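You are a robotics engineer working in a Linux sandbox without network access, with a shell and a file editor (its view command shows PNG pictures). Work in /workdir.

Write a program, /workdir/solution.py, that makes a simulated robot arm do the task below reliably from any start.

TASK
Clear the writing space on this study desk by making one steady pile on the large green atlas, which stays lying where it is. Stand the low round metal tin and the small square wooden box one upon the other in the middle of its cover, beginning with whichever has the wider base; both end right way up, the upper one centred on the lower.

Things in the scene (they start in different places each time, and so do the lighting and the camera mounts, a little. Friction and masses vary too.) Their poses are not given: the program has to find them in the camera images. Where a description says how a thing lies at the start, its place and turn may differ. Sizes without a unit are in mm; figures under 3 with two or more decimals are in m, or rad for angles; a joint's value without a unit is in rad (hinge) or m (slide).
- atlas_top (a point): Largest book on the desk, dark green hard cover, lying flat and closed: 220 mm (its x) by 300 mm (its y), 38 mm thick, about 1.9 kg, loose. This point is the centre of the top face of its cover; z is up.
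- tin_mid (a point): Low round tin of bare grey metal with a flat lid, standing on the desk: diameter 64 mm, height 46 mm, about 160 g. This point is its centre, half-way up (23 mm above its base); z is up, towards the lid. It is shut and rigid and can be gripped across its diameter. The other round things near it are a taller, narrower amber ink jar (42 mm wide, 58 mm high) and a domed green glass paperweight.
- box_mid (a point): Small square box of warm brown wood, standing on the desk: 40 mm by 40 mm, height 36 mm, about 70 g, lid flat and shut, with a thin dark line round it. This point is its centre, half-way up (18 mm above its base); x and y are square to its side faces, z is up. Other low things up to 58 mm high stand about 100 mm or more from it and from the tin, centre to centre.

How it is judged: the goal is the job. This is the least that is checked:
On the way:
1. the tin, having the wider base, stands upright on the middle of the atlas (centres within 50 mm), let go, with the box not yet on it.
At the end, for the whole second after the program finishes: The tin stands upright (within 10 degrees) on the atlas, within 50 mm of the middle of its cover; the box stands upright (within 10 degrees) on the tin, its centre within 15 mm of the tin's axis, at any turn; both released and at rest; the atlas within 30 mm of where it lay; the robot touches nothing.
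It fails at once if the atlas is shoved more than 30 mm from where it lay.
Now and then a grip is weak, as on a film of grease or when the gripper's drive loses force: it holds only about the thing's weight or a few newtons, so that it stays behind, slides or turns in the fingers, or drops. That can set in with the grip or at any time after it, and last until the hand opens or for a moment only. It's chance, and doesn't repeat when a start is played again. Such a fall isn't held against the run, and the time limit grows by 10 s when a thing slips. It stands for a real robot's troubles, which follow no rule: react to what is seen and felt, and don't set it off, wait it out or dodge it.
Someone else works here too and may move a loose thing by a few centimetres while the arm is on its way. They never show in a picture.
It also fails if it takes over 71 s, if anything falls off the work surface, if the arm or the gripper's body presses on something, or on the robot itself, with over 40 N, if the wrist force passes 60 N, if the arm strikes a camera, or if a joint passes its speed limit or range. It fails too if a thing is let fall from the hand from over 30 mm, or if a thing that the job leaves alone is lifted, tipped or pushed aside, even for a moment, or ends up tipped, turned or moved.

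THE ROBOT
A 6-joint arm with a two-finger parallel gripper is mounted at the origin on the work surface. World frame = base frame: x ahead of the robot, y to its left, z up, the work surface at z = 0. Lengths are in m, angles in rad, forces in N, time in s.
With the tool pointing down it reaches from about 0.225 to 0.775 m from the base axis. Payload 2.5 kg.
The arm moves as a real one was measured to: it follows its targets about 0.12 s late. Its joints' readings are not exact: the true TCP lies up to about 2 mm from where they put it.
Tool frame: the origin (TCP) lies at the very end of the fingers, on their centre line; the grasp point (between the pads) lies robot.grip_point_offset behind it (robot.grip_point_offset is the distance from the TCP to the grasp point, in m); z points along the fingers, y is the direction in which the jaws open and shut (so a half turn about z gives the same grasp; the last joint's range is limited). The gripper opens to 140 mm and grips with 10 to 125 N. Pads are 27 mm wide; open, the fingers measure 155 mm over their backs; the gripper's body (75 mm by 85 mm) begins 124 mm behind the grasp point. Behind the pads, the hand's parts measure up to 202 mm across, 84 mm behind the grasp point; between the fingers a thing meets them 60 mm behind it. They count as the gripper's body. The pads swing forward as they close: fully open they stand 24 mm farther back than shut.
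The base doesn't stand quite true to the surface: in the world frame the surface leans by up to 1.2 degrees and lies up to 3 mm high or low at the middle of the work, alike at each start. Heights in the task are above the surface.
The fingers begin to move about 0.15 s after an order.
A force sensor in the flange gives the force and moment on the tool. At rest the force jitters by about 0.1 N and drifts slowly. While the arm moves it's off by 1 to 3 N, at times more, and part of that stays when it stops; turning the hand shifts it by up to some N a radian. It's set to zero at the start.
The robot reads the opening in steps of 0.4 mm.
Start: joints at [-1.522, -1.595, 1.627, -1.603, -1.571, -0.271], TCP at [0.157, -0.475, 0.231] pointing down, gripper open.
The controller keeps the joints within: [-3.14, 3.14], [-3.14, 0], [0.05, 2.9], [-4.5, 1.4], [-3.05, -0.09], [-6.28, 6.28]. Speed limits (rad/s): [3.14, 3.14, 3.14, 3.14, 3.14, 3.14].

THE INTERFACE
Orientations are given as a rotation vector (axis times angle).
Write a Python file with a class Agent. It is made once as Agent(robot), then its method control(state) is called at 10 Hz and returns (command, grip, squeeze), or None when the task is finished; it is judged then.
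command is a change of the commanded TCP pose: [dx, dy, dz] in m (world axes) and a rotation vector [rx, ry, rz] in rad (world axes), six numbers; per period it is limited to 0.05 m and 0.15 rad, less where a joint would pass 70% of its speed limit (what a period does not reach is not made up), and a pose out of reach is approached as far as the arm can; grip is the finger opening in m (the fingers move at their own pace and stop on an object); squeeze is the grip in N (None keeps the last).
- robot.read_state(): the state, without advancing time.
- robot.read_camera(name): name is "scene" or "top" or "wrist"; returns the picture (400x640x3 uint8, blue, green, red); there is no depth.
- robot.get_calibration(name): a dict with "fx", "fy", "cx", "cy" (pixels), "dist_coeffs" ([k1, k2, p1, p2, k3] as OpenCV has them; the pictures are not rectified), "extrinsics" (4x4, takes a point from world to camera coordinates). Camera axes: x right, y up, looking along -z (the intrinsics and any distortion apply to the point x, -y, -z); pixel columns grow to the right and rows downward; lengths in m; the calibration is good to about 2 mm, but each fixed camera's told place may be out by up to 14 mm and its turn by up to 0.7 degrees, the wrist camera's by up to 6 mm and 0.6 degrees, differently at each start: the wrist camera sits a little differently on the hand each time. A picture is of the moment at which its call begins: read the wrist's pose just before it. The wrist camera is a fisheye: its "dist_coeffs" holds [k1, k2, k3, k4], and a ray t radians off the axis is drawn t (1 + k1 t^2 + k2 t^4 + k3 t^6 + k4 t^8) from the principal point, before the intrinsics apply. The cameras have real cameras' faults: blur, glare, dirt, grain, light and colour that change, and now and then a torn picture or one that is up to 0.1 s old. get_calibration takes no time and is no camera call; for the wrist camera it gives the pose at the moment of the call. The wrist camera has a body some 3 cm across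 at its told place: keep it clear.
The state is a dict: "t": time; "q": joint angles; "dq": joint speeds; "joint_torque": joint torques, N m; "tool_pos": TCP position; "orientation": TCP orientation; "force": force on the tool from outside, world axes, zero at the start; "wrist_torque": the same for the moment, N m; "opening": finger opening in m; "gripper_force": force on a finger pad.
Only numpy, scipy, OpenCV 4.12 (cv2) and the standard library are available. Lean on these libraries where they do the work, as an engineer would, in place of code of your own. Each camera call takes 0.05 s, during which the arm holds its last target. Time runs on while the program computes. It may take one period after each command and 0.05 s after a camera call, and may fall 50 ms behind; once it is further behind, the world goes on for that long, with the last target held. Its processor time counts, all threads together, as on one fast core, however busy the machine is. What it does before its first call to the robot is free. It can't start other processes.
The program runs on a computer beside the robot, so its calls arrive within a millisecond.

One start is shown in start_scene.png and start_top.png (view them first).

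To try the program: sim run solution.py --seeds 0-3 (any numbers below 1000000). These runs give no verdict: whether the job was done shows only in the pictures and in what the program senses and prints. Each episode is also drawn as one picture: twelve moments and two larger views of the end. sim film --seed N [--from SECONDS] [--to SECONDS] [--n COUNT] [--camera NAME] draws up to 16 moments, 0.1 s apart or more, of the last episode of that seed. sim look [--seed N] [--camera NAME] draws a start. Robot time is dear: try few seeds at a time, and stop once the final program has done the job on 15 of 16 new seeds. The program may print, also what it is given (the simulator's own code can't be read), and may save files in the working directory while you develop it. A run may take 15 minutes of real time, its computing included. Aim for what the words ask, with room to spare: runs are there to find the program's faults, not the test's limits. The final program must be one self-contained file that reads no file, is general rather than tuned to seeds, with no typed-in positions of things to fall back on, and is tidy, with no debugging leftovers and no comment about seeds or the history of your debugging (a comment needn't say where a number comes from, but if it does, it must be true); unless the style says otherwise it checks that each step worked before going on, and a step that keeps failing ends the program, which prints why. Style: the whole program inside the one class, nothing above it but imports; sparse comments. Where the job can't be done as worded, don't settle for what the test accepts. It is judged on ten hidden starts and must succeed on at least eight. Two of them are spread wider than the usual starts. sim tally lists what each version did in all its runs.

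View /workdir/start_scene.png

View /workdir/start_top.png

```bash
cd /workdir; ls -la; sim --help; sim run --help; sim look --help; sim film --help; nproc; python3 -V
```

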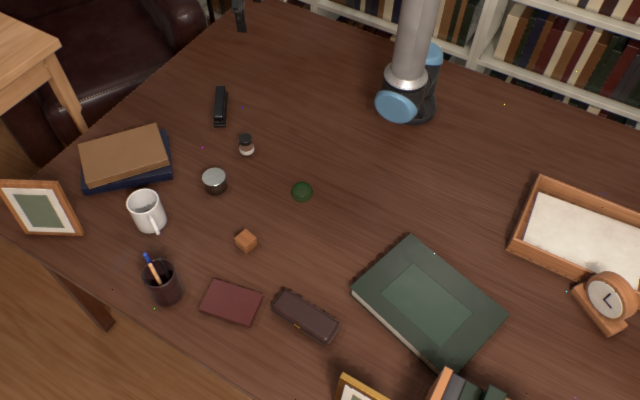

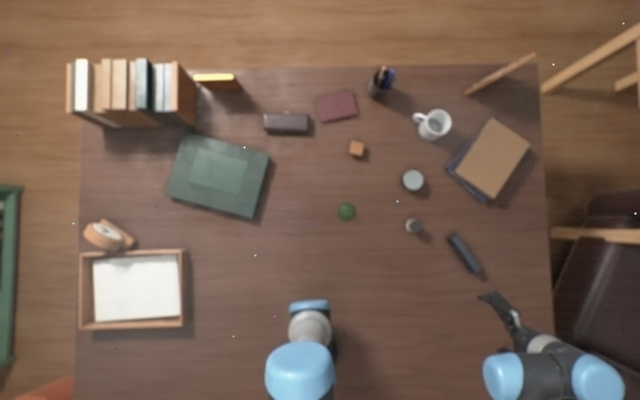

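```text
total 560
drwxr-xr-x  3 agent agent   4096 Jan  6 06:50 .
drwxr-xr-x 23 root  root    4096 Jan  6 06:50 ..
drwxr-xr-x  2 agent agent   4096 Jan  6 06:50 pics
-rw-r--r--  1 agent agent 296937 Jan  1  1970 start_scene.png
-rw-r--r--  1 agent agent 259076 Jan  1  1970 start_top.png
usage: sim [-h] {run,look,film,tally} ...

positional arguments:
  {run,look,film,tally}

options:
  -h, --help            show this help message and exit
usage: sim run [-h] [--seeds SEEDS] [--film] program

positional arguments:
  program

options:
  -h, --help     show this help message and exit
  --seeds SEEDS
  --film
usage: sim look [-h] [--seed SEED] [--camera CAMERA]

options:
  -h, --help       show this help message and exit
  --seed SEED
  --camera CAMERA
usage: sim film [-h] [--seed SEED] [--from START] [--to STOP] [--n N]
                [--camera CAMERA]

options:
  -h, --help       show this help message and exit
  --seed SEED
  --from START
  --to STOP
  --n N
  --camera CAMERA
4
Python 3.13.15
```

```bash
cd /workdir; for s in 1 2 3 4 5 6; do sim look --seed $s --camera top; done; sim look --seed 1 --camera wrist; sim look --seed 1; ls -la pics; sim tally
```

```text
picture: /workdir/pics/look_1.png
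picture: /workdir/pics/look_2.png
picture: /workdir/pics/look_3.png
picture: /workdir/pics/look_4.png
picture: /workdir/pics/look_5.png
picture: /workdir/pics/look_6.png
picture: /workdir/pics/look_7.png
picture: /workdir/pics/look_8.png
total 2404
drwxr-xr-x 2 agent agent   4096 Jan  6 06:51 .
drwxr-xr-x 3 agent agent   4096 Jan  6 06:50 ..
-rw-r--r-- 1 agent agent 242630 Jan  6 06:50 look_1.png
-rw-r--r-- 1 agent agent 360844 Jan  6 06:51 look_2.png
-rw-r--r-- 1 agent agent 279162 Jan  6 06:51 look_3.png
-rw-r--r-- 1 agent agent 243203 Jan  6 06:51 look_4.png
-rw-r--r-- 1 agent agent 238627 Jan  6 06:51 look_5.png
-rw-r--r-- 1 agent agent 348827 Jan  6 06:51 look_6.png
-rw-r--r-- 1 agent agent 402363 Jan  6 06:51 look_7.png
-rw-r--r-- 1 agent agent 312490 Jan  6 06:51 look_8.png
no runs yet
```

```bash
cd /workdir; python3 -c "
import cv2,numpy as np
I=[cv2.imread(f'pics/look_{i}.png') for i in range(1,9)]
print([i.shape for i in I])
cv2.imwrite('m.png',np.vstack([np.hstack(I[i:i+2]) for i in range(0,8,2)]))"
```

View /workdir/m.png

```text
[(400, 640, 3), (400, 640, 3), (400, 640, 3), (400, 640, 3), (400, 640, 3), (400, 640, 3), (400, 640, 3), (400, 640, 3)]
```

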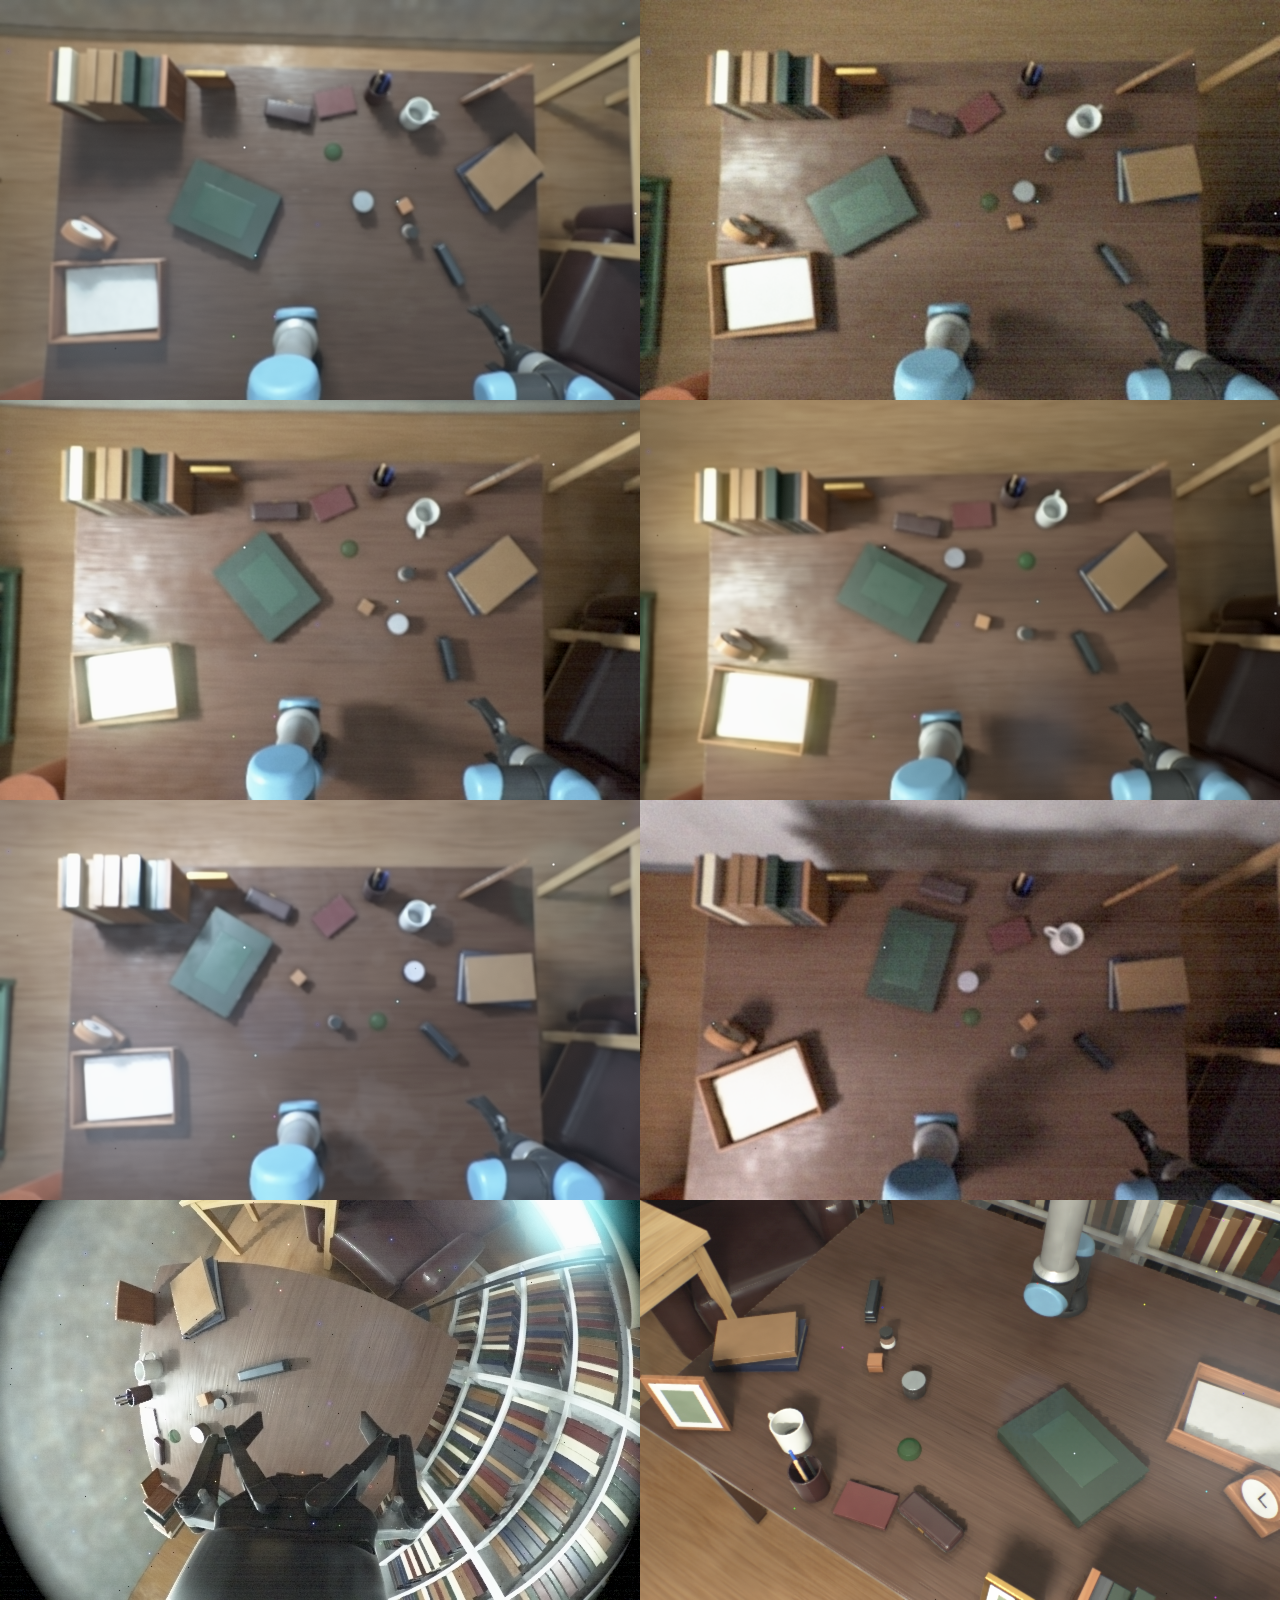

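```bash
cd /workdir; mkdir -p data; cat > probe.py <<'E'
import numpy as np, cv2, pickle, time, os
from scipy.spatial.transform import Rotation as Ro
class Agent:
    def __init__(s, r):
        s.r=r; s.log=[]; s.g=s.run()
    def snap(s,n):
        st=s.r.read_state(); c=s.r.get_calibration(n); im=s.r.read_camera(n)
        s.log.append((n,st,c,im))
    def control(s,st):
        s.st=st
        return next(s.g,None)
    def go(s,p,R,grip=.14):
        n=int(max(np.linalg.norm(p-s.p)/.03,(R*s.R.inv()).magnitude()/.12))+3
        p0,R0=s.p,s.R; rv=(R*R0.inv()).as_rotvec(); a=0
        for i in range(1,n+1):
            u=i/n; b=u*u*(3-2*u)
            yield np.r_[(p-p0)*(b-a),rv*(b-a)],grip,20
            a=b
        s.p,s.R=p,R
        for i in range(5):
            yield np.zeros(6),grip,20
            print(s.st['t'],(s.st['tool_pos']-p).round(4),s.st['force'].round(2),s.st['opening'])
    def run(s):
        np.set_printoptions(precision=4,suppress=True)
        st=s.st; print(st, s.r.grip_point_offset, [a for a in dir(s.r) if a[0]!='_'])
        s.p=np.array(st['tool_pos']); s.R=Ro.from_rotvec(st['orientation']); print(s.R.as_matrix())
        for n in('top','scene','wrist'):
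            s.snap(n); c=s.log[-1][2]; print(n,c,np.linalg.inv(c['extrinsics']))
        T=np.eye(4);T[:3,:3]=s.R.as_matrix();T[:3,3]=s.p
        print('cam in tool',np.linalg.inv(T)@np.linalg.inv(c['extrinsics']))
        R0=s.R
        for p,a,g in (([.42,-.2,.2],0,.14),([.42,-.2,.13],1.57,.09),([.45,.2,.2],1.57,.0)):
            yield from s.go(np.array(p),Ro.from_rotvec([0,0,a])*R0,g)
            print(s.st['q'])
            for n in('wrist','top','scene'): s.snap(n)
        pickle.dump(s.log,open('data/probe_%d.pk'%len(os.listdir('data')),'wb'))
E
sim run probe.py --seeds 1
```

```text
seed 1: ran (8.1 s)
  peaks (forces smoothed over 0.04 s; joint_speed as a share of its limit): {'wrist_N': 1.2, 'joint_speed': 0.46}
  printed:
    {'t': 0.0, 'q': array([-1.5223, -1.5945,  1.6272, -1.6035, -1.5708, -0.2713]), 'dq': array([ 0.0004,  0.0005, -0.0025, -0.0001,  0.0031,  0.0024]), 'joint_torque': array([  0.3233, -23.0124, -23.6328,  -2.6714,   0.0593,   0.0586]), 'tool_pos': array([ 0.1572, -0.4747,  0.2312]), 'orientation': array([ 2.5468, -1.8394, -0.    ]), 'force': array([0., 0., 0.]), 'wrist_torque': array([0.0045, 0.003 , 0.0017]), 'gripper_force': 0.0, 'opening': 0.139875} 0.0188 ['IKError', 'get_calibration', 'grip_point_offset', 'read_camera', 'read_state']
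    [[ 0.3144 -0.9493 -0.    ]
     [-0.9493 -0.3144 -0.    ]
     [ 0.      0.     -1.    ]]
    top {'fx': 365.2888888888889, 'fy': 365.2888888888889, 'cx': 319.5, 'cy': 199.5, 'dist_coeffs': array([-0.05,  0.06,  0.  ,  0.  ,  0.  ]), 'extrinsics': array([[ 0.0147, -0.9995,  0.0295, -0.0508],
           [ 0.998 ,  0.0165,  0.0609, -0.5119],
           [-0.0614,  0.0286,  0.9977, -1.1662],
           [ 0.    ,  0.    ,  0.    ,  1.    ]])} [[ 0.0147  0.998  -0.0614  0.4401]
     [-0.9995  0.0165  0.0286 -0.009 ]
     [ 0.0295  0.0609  0.9977  1.1962]
     [ 0.      0.      0.      1.    ]]
    scene {'fx': 510.0555555555556, 'fy': 509.41111111111115, 'cx': 319.0555555555556, 'cy': 204.96666666666664, 'dist_coeffs': array([0., 0., 0., 0., 0.]), 'extrinsics': array([[-0.5238,  0.8517, -0.016 ,  0.3216],
           [-0.7096, -0.4259,  0.5614,  0.3357],
           [ 0.4713,  0.3054,  0.8274, -1.5651],
           [ 0.    ,  0.    ,  0.    ,  1.    ]])} [[-0.5238 -0.7096  0.4713  1.1443]
     [ 0.8517 -0.4259  0.3054  0.3471]
     [-0.016   0.5614  0.8274  1.1116]
     [ 0.      0.      0.      1.    ]]
    wrist {'fx': 152.5, 'fy': 152.2, 'cx': 320.5, 'cy': 197.15, 'dist_coeffs': array([ 0.1013, -0.0175,  0.    ,  0.    ]), 'extrinsics': array([[-0.9494, -0.3141,  0.0001, -0.01  ],
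           [ 0.3054, -0.9231, -0.2336, -0.4558],
           [ 0.0735, -0.2217,  0.9723, -0.5767],
           [ 0.    ,  0.    ,  0.    ,  1.    ]])} [[-0.9494  0.3054  0.0735  0.1721]
     [-0.3141 -0.9231 -0.2217 -0.5518]
     [ 0.0001 -0.2336  0.9723  0.4543]
     [ 0.      0.      0.      1.    ]]
    cam in tool [[-0.0003  0.9723  0.2336  0.0779]
     [ 1.      0.0003 -0.      0.0101]
     [-0.0001  0.2336 -0.9723 -0.2231]
     [ 0.      0.      0.      1.    ]]
    1.75 [-0.0015 -0.0015  0.0002] [ 0.16  0.57 -0.17] 0.139875
    1.85 [-0.0003 -0.0002  0.    ] [-0.33  0.29  0.21] 0.139875
    1.95 [-0.0001 -0.     -0.    ] [-0.21  0.07 -0.04] 0.139875
    2.05 [-0. -0.  0.] [-0.25  0.22  0.27] 0.139875
    2.15 [0. 0. 0.] [-0.42 -0.    0.05] 0.139875
    [-0.7366 -1.6752  1.7821 -1.6777 -1.5708  0.5144]
    4.0 [-0.0001  0.0001  0.0003] [ 0.61  5.4  -0.09] 0.089893
    4.1 [-0.      0.      0.0001] [ 0.51  5.56 -0.41] 0.089893
    4.2 [-0.  0. -0.] [ 0.71  5.38 -0.09] 0.089893
    4.3 [ 0.  0. -0.] [ 0.49  5.53 -0.09] 0.089893
    4.4 [-0.  0. -0.] [ 0.63  5.39 -0.04] 0.089893
    [-0.7366 -1.6411  1.9338 -1.8634 -1.5708 -1.0556]
    6.25 [-0.0001 -0.002  -0.0003] [0.66 6.2  0.47] 0.0
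    6.35 [-0.     -0.0003 -0.0001] [ 0.24  5.07 -0.48] 0.0
    6.45 [-0. -0. -0.] [ 0.37  5.09 -0.19] 0.0
    6.55 [-0.  0. -0.] [ 0.59  5.16 -0.19] 0.0
    6.65 [-0. -0.  0.] [ 0.43  5.23 -0.21] 0.0
    [ 0.1426 -1.6077  1.7198 -1.6828 -1.5708 -0.1763]
seed 1 drawn, picture: /workdir/pics/film_1_1.png
1 run
```

```bash
cd /workdir; python3 -c "
import cv2,numpy as np,pickle
L=pickle.load(open('data/probe_0.pk','rb'))
I=[l[3] for l in L[3:]]
cv2.imwrite('m.png',np.vstack([np.hstack(I[i:i+3]) for i in range(0,9,3)]))"
```

View /workdir/m.png

View /workdir/pics/film_1_1.png

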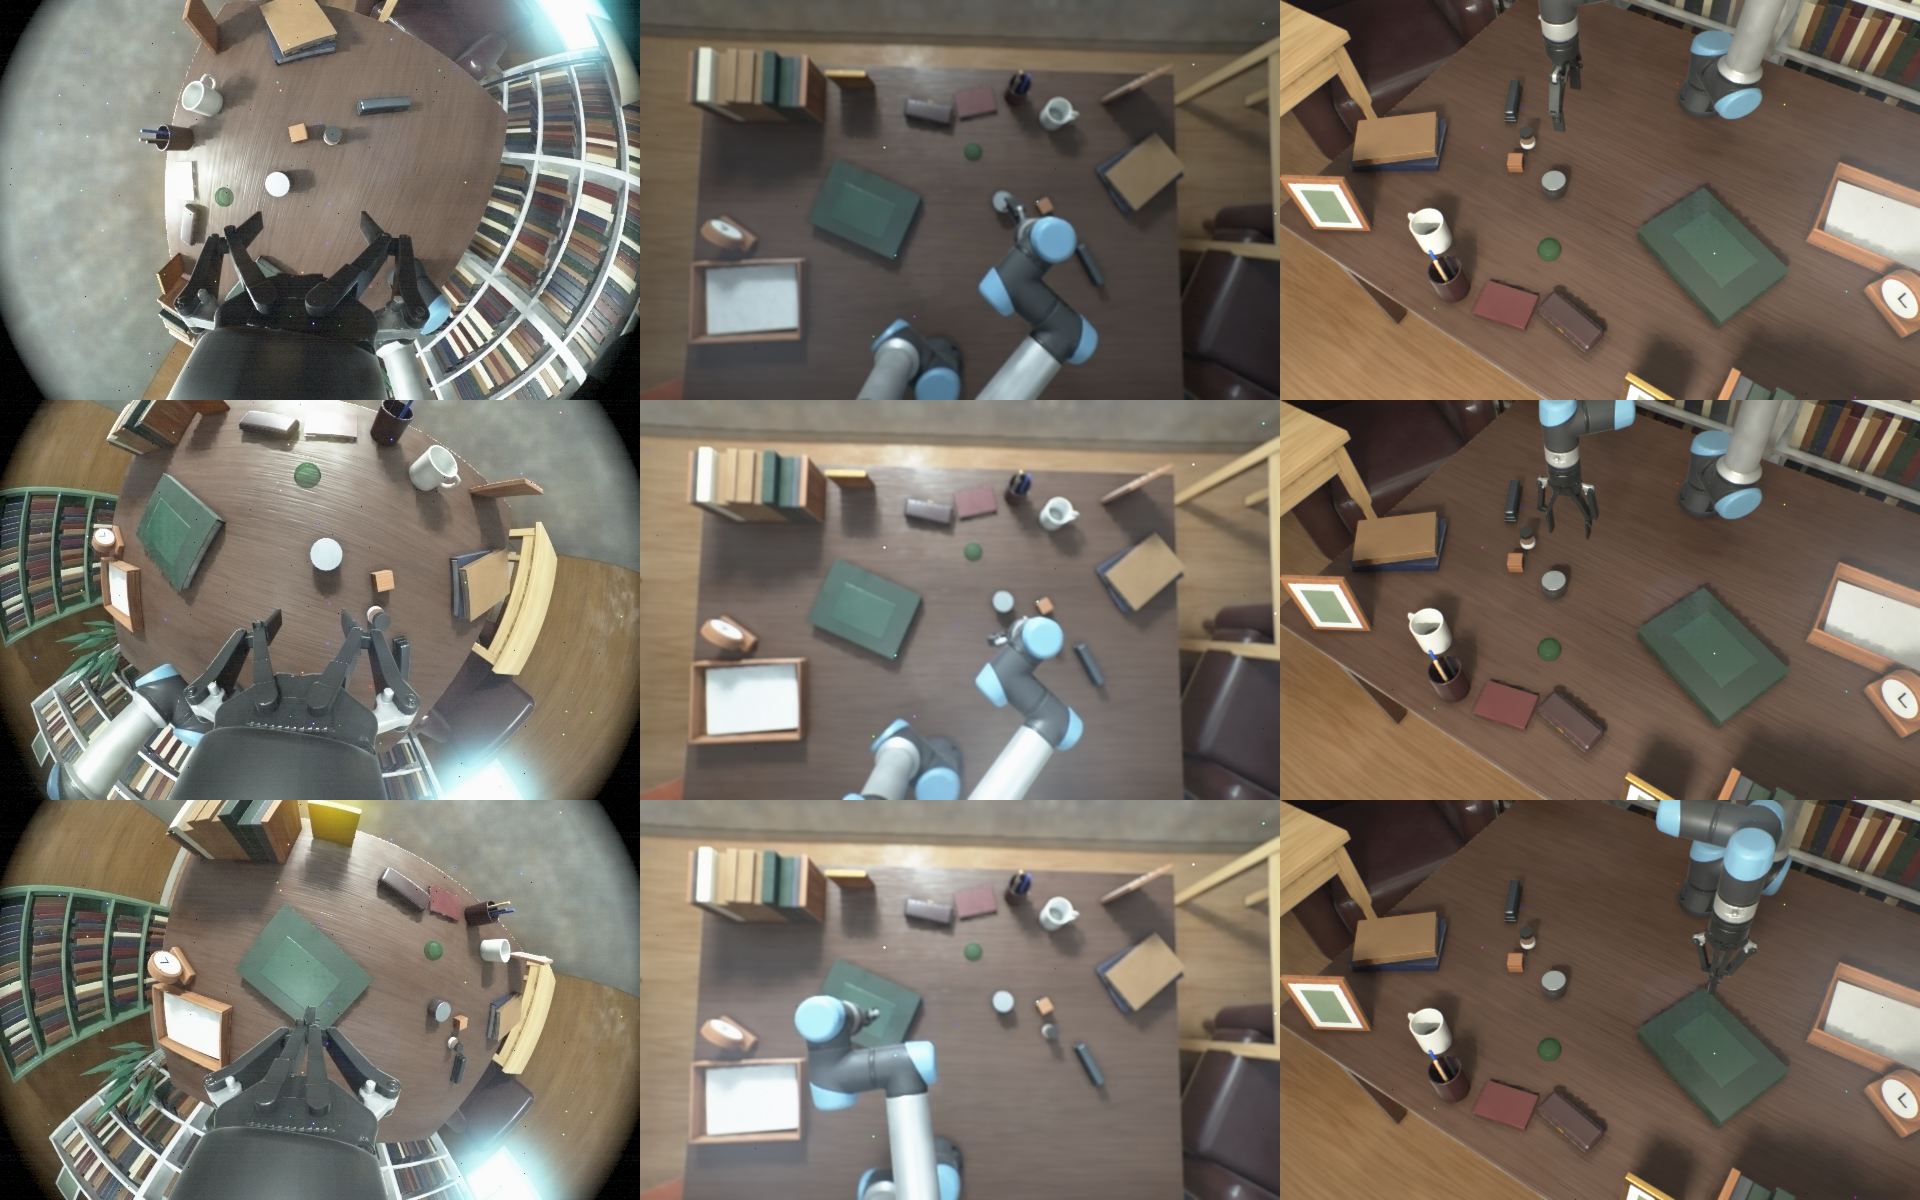

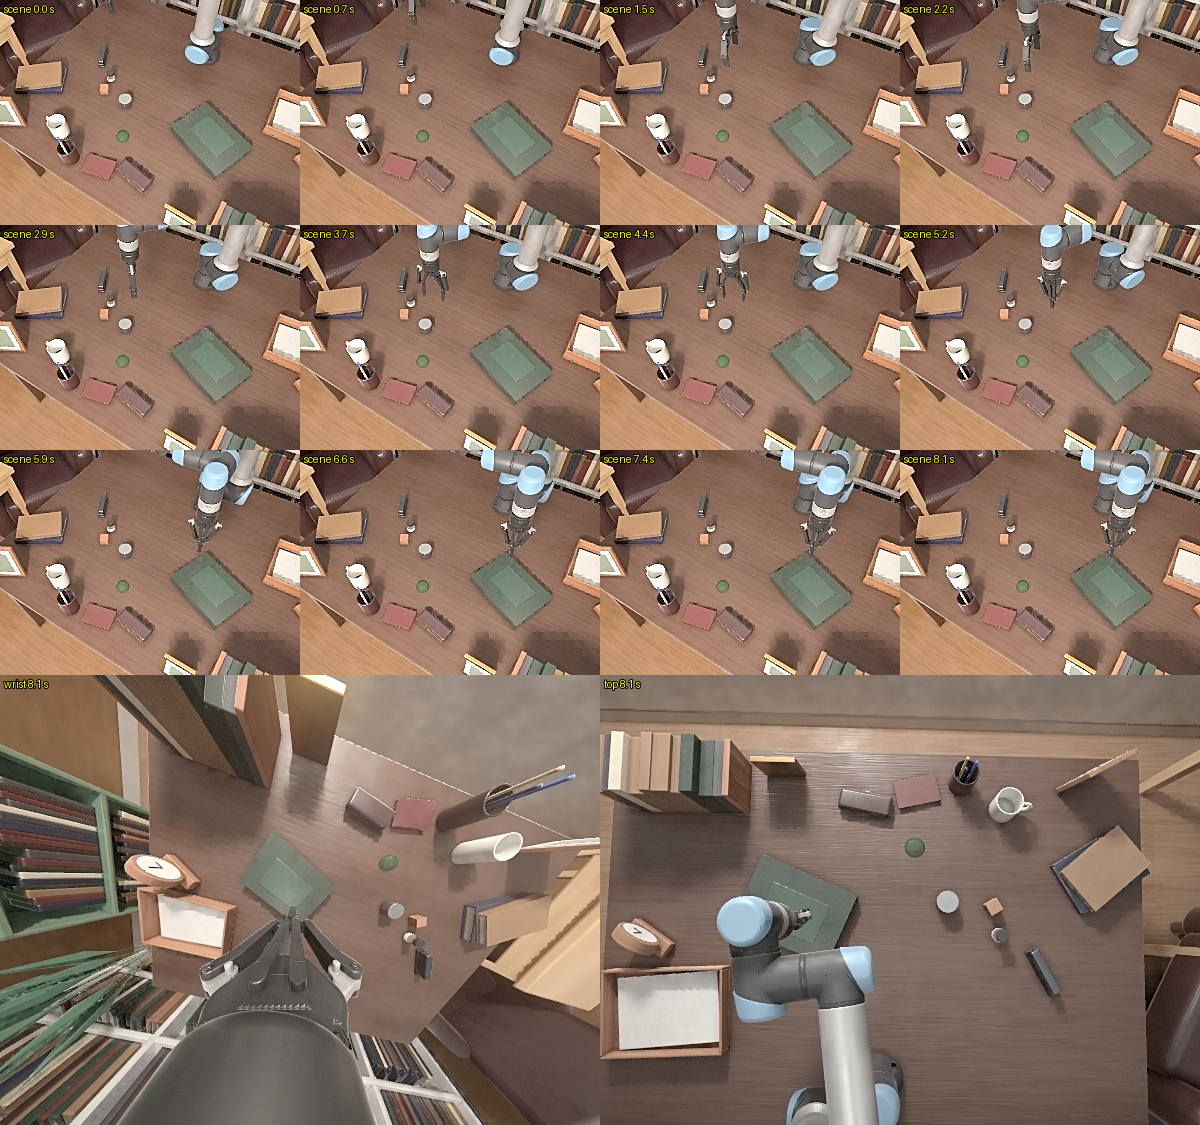

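```bash
cd /workdir; mkdir -p starts; cat > snap.py <<'E'
import numpy as np, pickle, os, hashlib
class Agent:
    def __init__(s, r): s.r=r
    def control(s,st):
        log=[]
        for n in('top','scene','top','scene','top','scene'):
            log.append((n,s.r.read_state(),s.r.get_calibration(n),s.r.read_camera(n)))
        h=hashlib.md5(log[0][2]['extrinsics'].tobytes()).hexdigest()[:6]
        print(h)
        pickle.dump(log,open('starts/%s.pk'%h,'wb'))
E
time sim run snap.py --seeds 0-19 | grep -A0 -E "ran|^    " | paste - - | tee starts.txt
```

```text
seed 0: ran (1.6 s)	--
    84adfa	seed 1: ran (1.6 s)
--	    b14c9b
seed 2: ran (1.6 s)	--
    ee6bc5	seed 3: ran (1.6 s)
--	    9ee518
seed 4: ran (1.6 s)	--
    c22ce1	seed 5: ran (1.6 s)
--	    667aa4
seed 6: ran (1.6 s)	--
    dc7fe8	seed 7: ran (1.6 s)
--	    814737
seed 8: ran (1.6 s)	--
    faaf01	seed 9: ran (1.6 s)
--	    5ab998
seed 10: ran (1.6 s)	--
    25ebf7	seed 11: ran (1.6 s)
--	    1d7873
seed 12: ran (1.6 s)	--
    fbd82f	seed 13: ran (1.6 s)
--	    11665b
seed 14: ran (1.6 s)	--
    943d1b	seed 15: ran (1.6 s)
--	    f5d327
seed 16: ran (1.6 s)	--
    2a798f	seed 17: ran (1.6 s)
--	    ff22e3
seed 18: ran (1.6 s)	--
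    153c19	seed 19: ran (1.6 s)
--	    a0966e

real	0m34.111s
user	0m0.032s
sys	0m0.014s
```

```bash
cd /workdir; i=0; for h in $(grep -oE "\b[0-9a-f]{6}\b" starts.txt); do mv starts/$h.pk starts/s$i.pk; i=$((i+1)); done; cat > ortho.py <<'E'
import cv2,numpy as np,pickle
def proj(c,P):
    E=c['extrinsics'];q=(P@E[:3,:3].T+E[:3,3])*[1,-1,-1]
    x,y=q[...,0]/q[...,2],q[...,1]/q[...,2];r=x*x+y*y;k=c['dist_coeffs'];f=1+k[0]*r+k[1]*r*r
    return np.stack([x*f*c['fx']+c['cx'],y*f*c['fy']+c['cy']],-1).astype('f4')
X,Y=np.meshgrid(np.arange(.85,.15,-.0025),np.arange(.6,-.6,-.0025),indexing='ij')
for k,n in enumerate(('top','scene')):
  o=[]
  for s in range(20):
    L=pickle.load(open(f'starts/s{s}.pk','rb'))
    _,_,c,im=L[k]
    o.append(cv2.putText(cv2.remap(im,proj(c,np.stack([X,Y,X*0+.04],-1)),None,1),str(s),(5,270),0,.7,(0,255,255)))
  cv2.imwrite(n+'.png',np.vstack([np.hstack(o[i:i+4]) for i in range(0,20,4)]))
E
python3 ortho.py
```

View /workdir/top.png

View /workdir/scene.png

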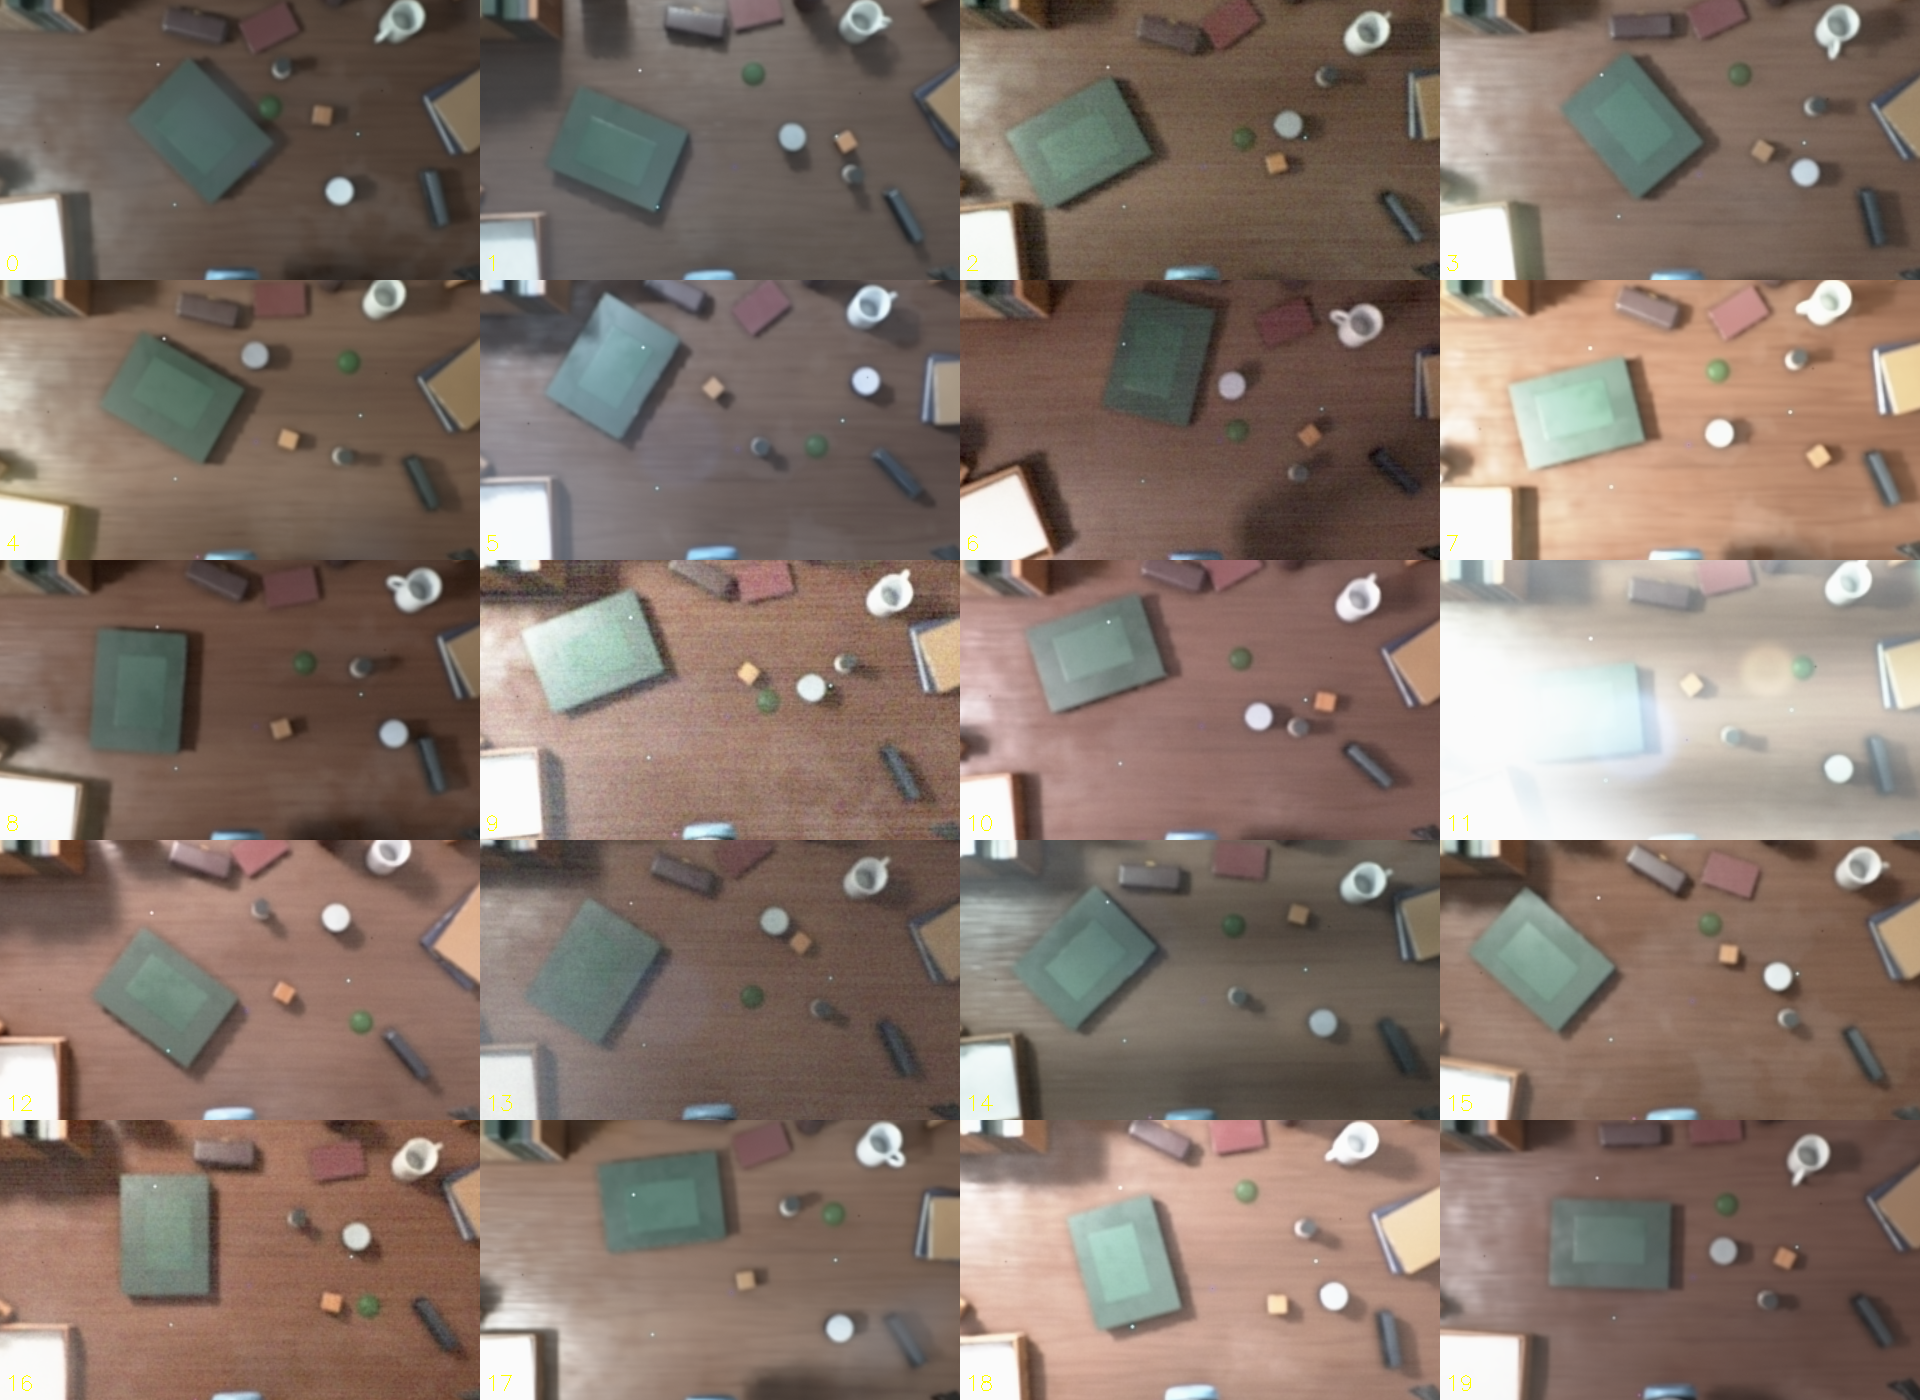

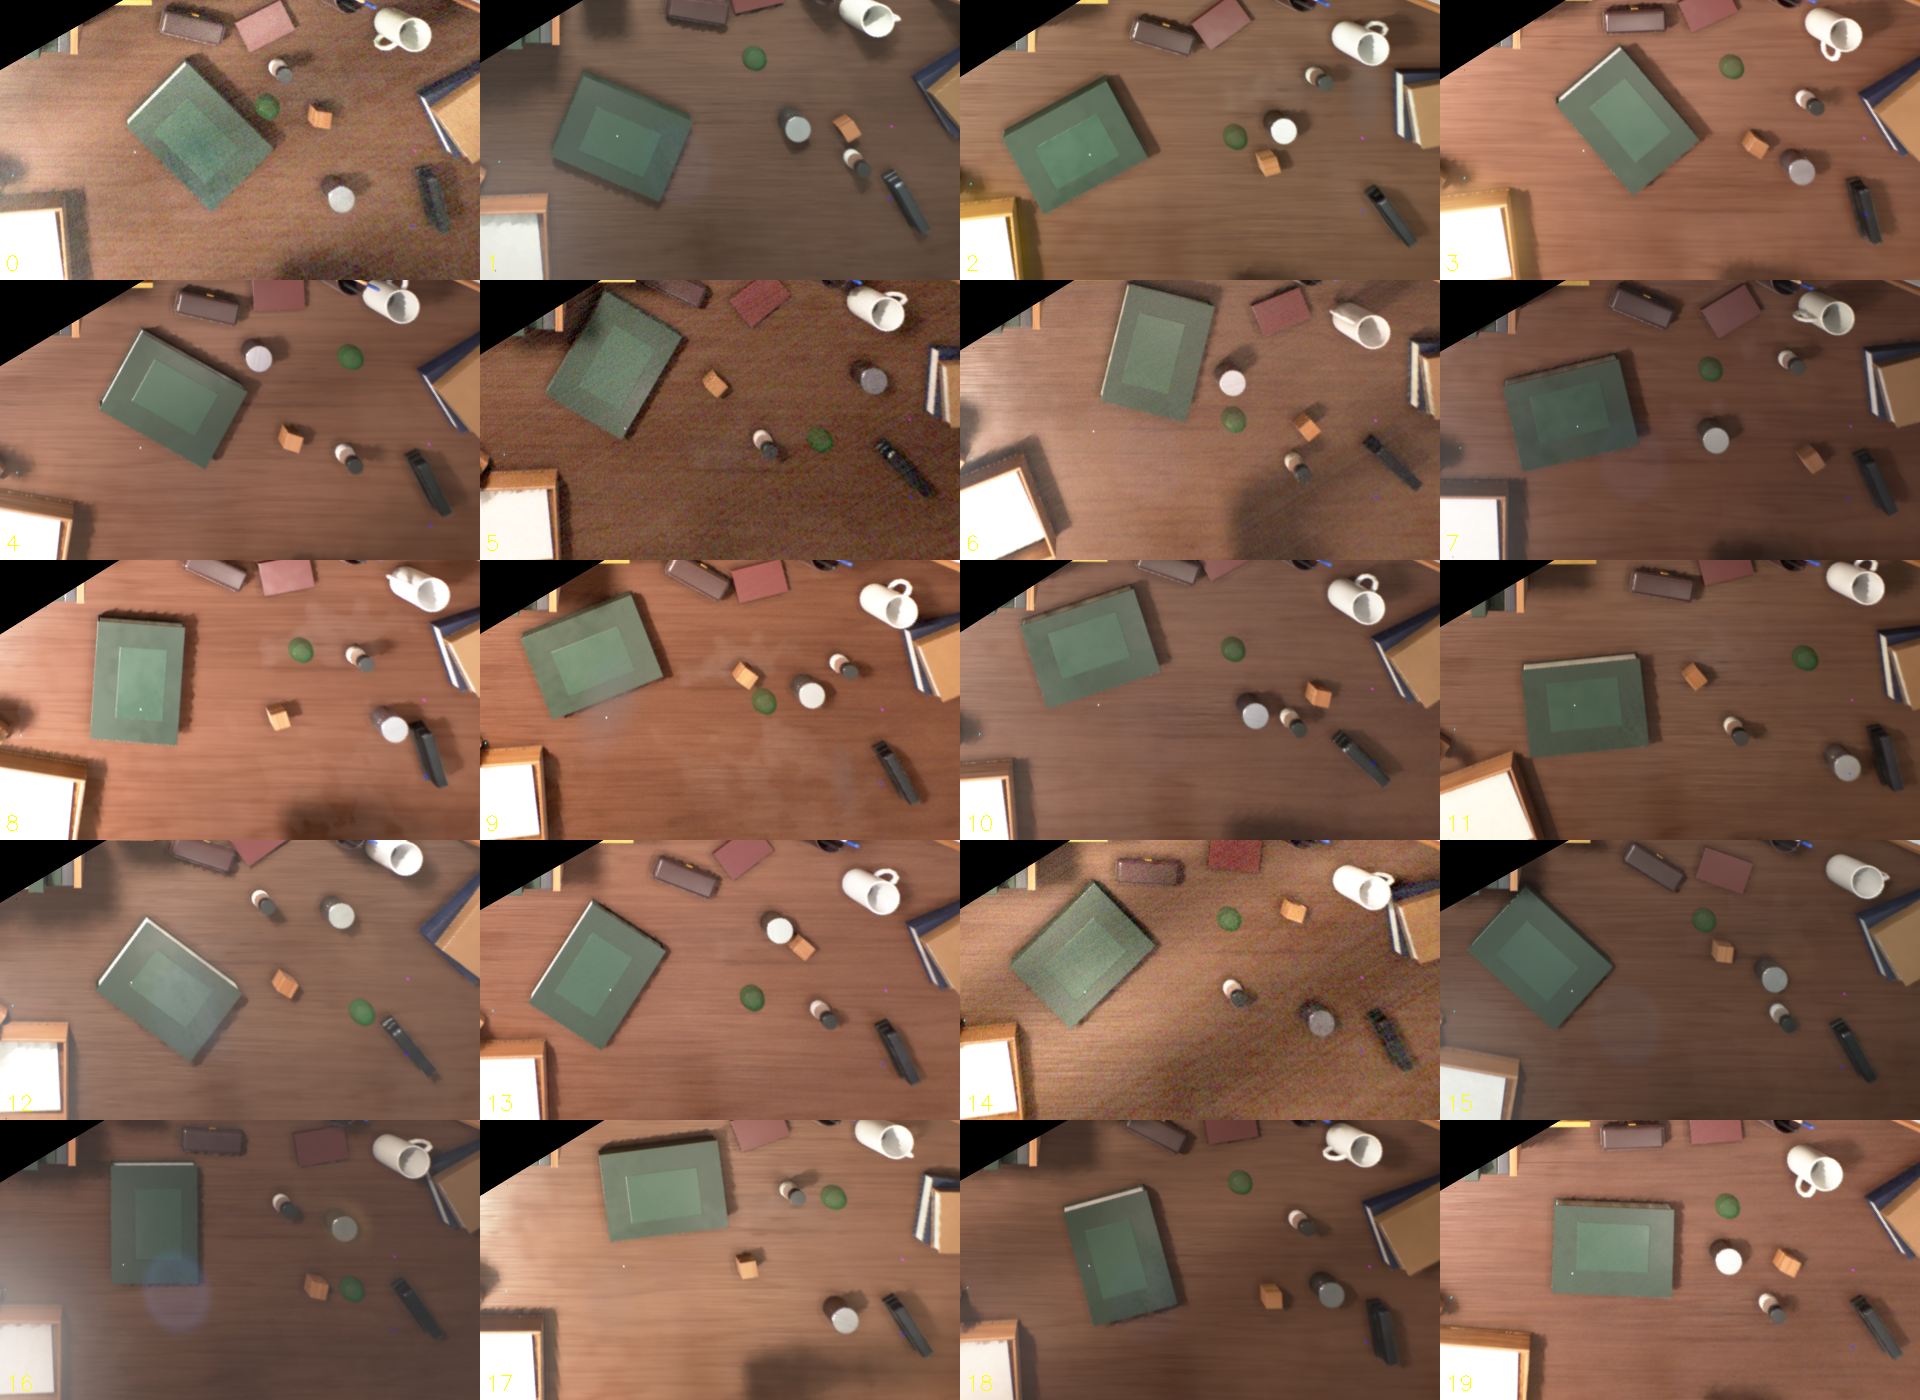

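```bash
cd /workdir; cat > coarse.py <<'E'
import cv2,numpy as np,pickle,time,glob
from ortho import proj
RES=.004
X,Y=np.meshgrid(np.arange(.1,.86,RES),np.arange(-.62,.62,RES),indexing='ij')
def plan(c,im,z): return cv2.remap(im,proj(c,np.stack([X,Y,X*0+z],-1)),None,1,borderMode=cv2.BORDER_REPLICATE).astype('f4')
def spot(f,ri,ro):
    inner=cv2.filter2D(f,-1,disc(ri))
    sm=cv2.GaussianBlur(f,(0,0),1.)
    def ring(r,n):
        return np.array([cv2.warpAffine(sm,np.float32([[1,0,r/RES*np.cos(a)],[0,1,r/RES*np.sin(a)]]),f.shape[::-1],borderMode=cv2.BORDER_REPLICATE) for a in np.arange(n)*2*np.pi/n])
    out=np.sort(ring(ro,12),0)[-2]
    return np.minimum(inner,np.minimum(sm,ring(ri*.8,6).min(0)))-out
def disc(r):
    n=int(r/RES);g=np.mgrid[-n:n+1,-n:n+1];k=(np.hypot(*g)<=r/RES).astype('f4');return k/k.sum()
def peaks(S,n=3):
    S=S.copy();o=[]
    for _ in range(n):
        i=np.unravel_index(S.argmax(),S.shape);o.append((X[i],Y[i],S[i]));S[np.hypot(X-X[i],Y-Y[i])<.06]=-9
    return np.array(o)
np.set_printoptions(precision=3,suppress=True,linewidth=200)
for s in range(20):
    L=pickle.load(open(f'starts/s{s}.pk','rb'));t=time.time()
    T=[];B=[]
    for k in (0,1):
        c=L[k][2];im=np.median([l[3] for l in L[k::2]],0).astype('u1')
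        p=np.log(plan(c,im,.046)+10)
        T.append(spot(p[...,0]-.5*np.maximum(p[...,1]-p[...,0],0)-.5*np.maximum(p[...,2]-p[...,0],0),.024,.044))
        p=plan(c,im,.03)
        f=np.log(p+10)
        a=spot(f[...,2],.011,.038); b=spot(cv2.GaussianBlur(p[...,2]-p[...,0],(0,0),.7)/cv2.blur(p[...,2]+10,(25,25)),.011,.038)
        B.append(np.minimum(a*2,b))
    for nm,M in(('tin',T),('box',B)):
        S=sum(cv2.GaussianBlur(cv2.dilate(np.sqrt(np.maximum(m,0)),(disc(.016)>0).astype('u1')),(0,0),2) for m in M)
        print(s,nm,peaks(S,2).ravel(),[peaks(m,2)[:,2] for m in M],round(time.time()-t,2))
E
sed -i 's/^X,Y=np.meshgrid(np.arange(.85/if __name__!="__main__": raise_=1\nX,Y=np.meshgrid(np.arange(.85/' ortho.py; python3 coarse.py
```

```text
0 tin [ 0.364 -0.248  1.887  0.784 -0.368  1.015] [array([0.992, 0.252]), array([0.985, 0.461])] 0.2
0 box [ 0.556 -0.204  1.028  0.856  0.304  0.317] [array([0.29 , 0.005]), array([0.297, 0.113])] 0.21
1 tin [ 0.52  -0.184  1.629  0.664 -0.516  0.269] [array([0.716, 0.061]), array([1.002, 0.083])] 0.16
1 box [ 0.512 -0.324  0.936  0.756  0.412  0.493] [array([0.316, 0.081]), array([0.322, 0.26 ])] 0.17
2 tin [ 0.532 -0.212  2.095  0.752 -0.372  1.044] [array([0.996, 0.293]), array([1.473, 0.486])] 0.17
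2 box [ 0.436 -0.184  1.091  0.856  0.3    0.296] [array([0.328, 0.025]), array([0.334, 0.109])] 0.18
3 tin [ 0.42  -0.304  1.927  0.78  -0.348  0.79 ] [array([0.949, 0.142]), array([1.031, 0.601])] 0.17
3 box [ 0.476 -0.2    0.806  0.736  0.068  0.133] [array([0.157, 0.012]), array([0.193, 0.02 ])] 0.17
4 tin [ 0.66  -0.04   1.97   0.8   -0.332  1.022] [array([0.869, 0.229]), array([1.168, 0.57 ])] 0.17
4 box [ 0.444 -0.124  0.976  0.856  0.264  0.475] [array([0.248, 0.081]), array([0.273, 0.247])] 0.17
5 tin [ 0.6   -0.368  1.947  0.792 -0.352  0.656] [array([0.932, 0.06 ]), array([1.143, 0.448])] 0.18
5 box [0.584 0.016 0.939 0.74  0.404 0.516] [array([0.177, 0.053]), array([0.287, 0.286])] 0.18
6 tin [ 0.592 -0.076  2.006  0.732 -0.364  0.41 ] [array([0.974, 0.08 ]), array([1.149, 0.163])] 0.18
6 box [ 0.468 -0.276  1.161  0.38   0.616  0.268] [array([0.316, 0.028]), array([0.384, 0.085])] 0.18
7 tin [ 0.46  -0.092  1.991  0.776 -0.332  0.906] [array([1.033, 0.28 ]), array([1.17 , 0.303])] 0.17
7 box [ 0.4   -0.344  0.785  0.856  0.3    0.478] [array([0.155, 0.008]), array([0.246, 0.195])] 0.18
8 tin [ 0.424 -0.38   2.071  0.592 -0.292  0.585] [array([1.167, 0.267]), array([1.174, 0.103])] 0.17
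8 box [ 0.436 -0.104  0.74   0.392 -0.58   0.104] [array([0.178, 0.012]), array([0.121, 0.009])] 0.17
9 tin [ 0.524 -0.224  1.938  0.748 -0.388  1.005] [array([0.737, 0.301]), array([1.351, 0.446])] 0.17
9 box [ 0.556 -0.064  0.428  0.384  0.616  0.254] [array([0.016, 0.012]), array([0.19 , 0.086])] 0.18
10 tin [ 0.464 -0.14   1.996  0.748 -0.356  0.769] [array([0.937, 0.178]), array([1.173, 0.416])] 0.19
10 box [ 0.496 -0.308  1.154  0.736  0.424  0.345] [array([0.347, 0.042]), array([0.369, 0.126])] 0.2
11 tin [ 0.336 -0.404  1.602  0.796 -0.396  0.728] [array([0.469, 0.141]), array([1.027, 0.448])] 0.17
11 box [ 0.548 -0.032  1.044  0.856  0.32   0.445] [array([0.226, 0.021]), array([0.375, 0.219])] 0.17
12 tin [ 0.66  -0.244  1.862  0.796 -0.42   0.531] [array([0.881, 0.09 ]), array([0.985, 0.323])] 0.15
12 box [ 0.476 -0.112  1.064  0.744  0.408  0.503] [array([0.297, 0.058]), array([0.312, 0.274])] 0.16
13 tin [ 0.636 -0.14   1.884  0.736 -0.332  0.806] [array([0.849, 0.105]), array([1.297, 0.319])] 0.16
13 box [ 0.584 -0.208  0.858  0.856  0.288  0.158] [array([0.194, 0.01 ]), array([0.252, 0.032])] 0.17
14 tin [ 0.396 -0.3    1.781  0.736 -0.368  0.908] [array([0.751, 0.179]), array([0.892, 0.513])] 0.17
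14 box [ 0.668 -0.244  1.048  0.804  0.432  0.249] [array([0.249, 0.033]), array([0.327, 0.082])] 0.18
15 tin [ 0.508 -0.236  2.01   0.412 -0.256  0.8  ] [array([1.078, 0.298]), array([1.076, 0.213])] 0.17
15 box [ 0.564 -0.116  1.078  0.388  0.616  0.538] [array([0.267, 0.073]), array([0.344, 0.107])] 0.18
16 tin [ 0.568 -0.276  1.199  0.776 -0.368  0.592] [array([1.084, 0.174]), array([0.598, 0.379])] 0.17
16 box [ 0.408 -0.212  0.726  0.752  0.424  0.457] [array([0.284, 0.092]), array([0.316, 0.221])] 0.18
17 tin [ 0.34  -0.304  1.662  0.812 -0.364  0.588] [array([0.817, 0.22 ]), array([0.978, 0.39 ])] 0.16
17 box [ 0.46  -0.068  0.779  0.792  0.424  0.182] [array([0.162, 0.01 ]), array([0.185, 0.045])] 0.17
18 tin [ 0.416 -0.328  1.792  0.788 -0.352  0.708] [array([0.797, 0.148]), array([0.911, 0.318])] 0.17
18 box [ 0.396 -0.192  0.745  0.752  0.42   0.528] [array([0.056, 0.009]), array([0.317, 0.298])] 0.18
19 tin [ 0.512 -0.112  1.851  0.736 -0.3    0.789] [array([0.885, 0.212]), array([1.317, 0.427])] 0.17
19 box [ 0.496 -0.268  0.899  0.856  0.316  0.206] [array([0.301, 0.01 ]), array([0.19 , 0.047])] 0.18
```

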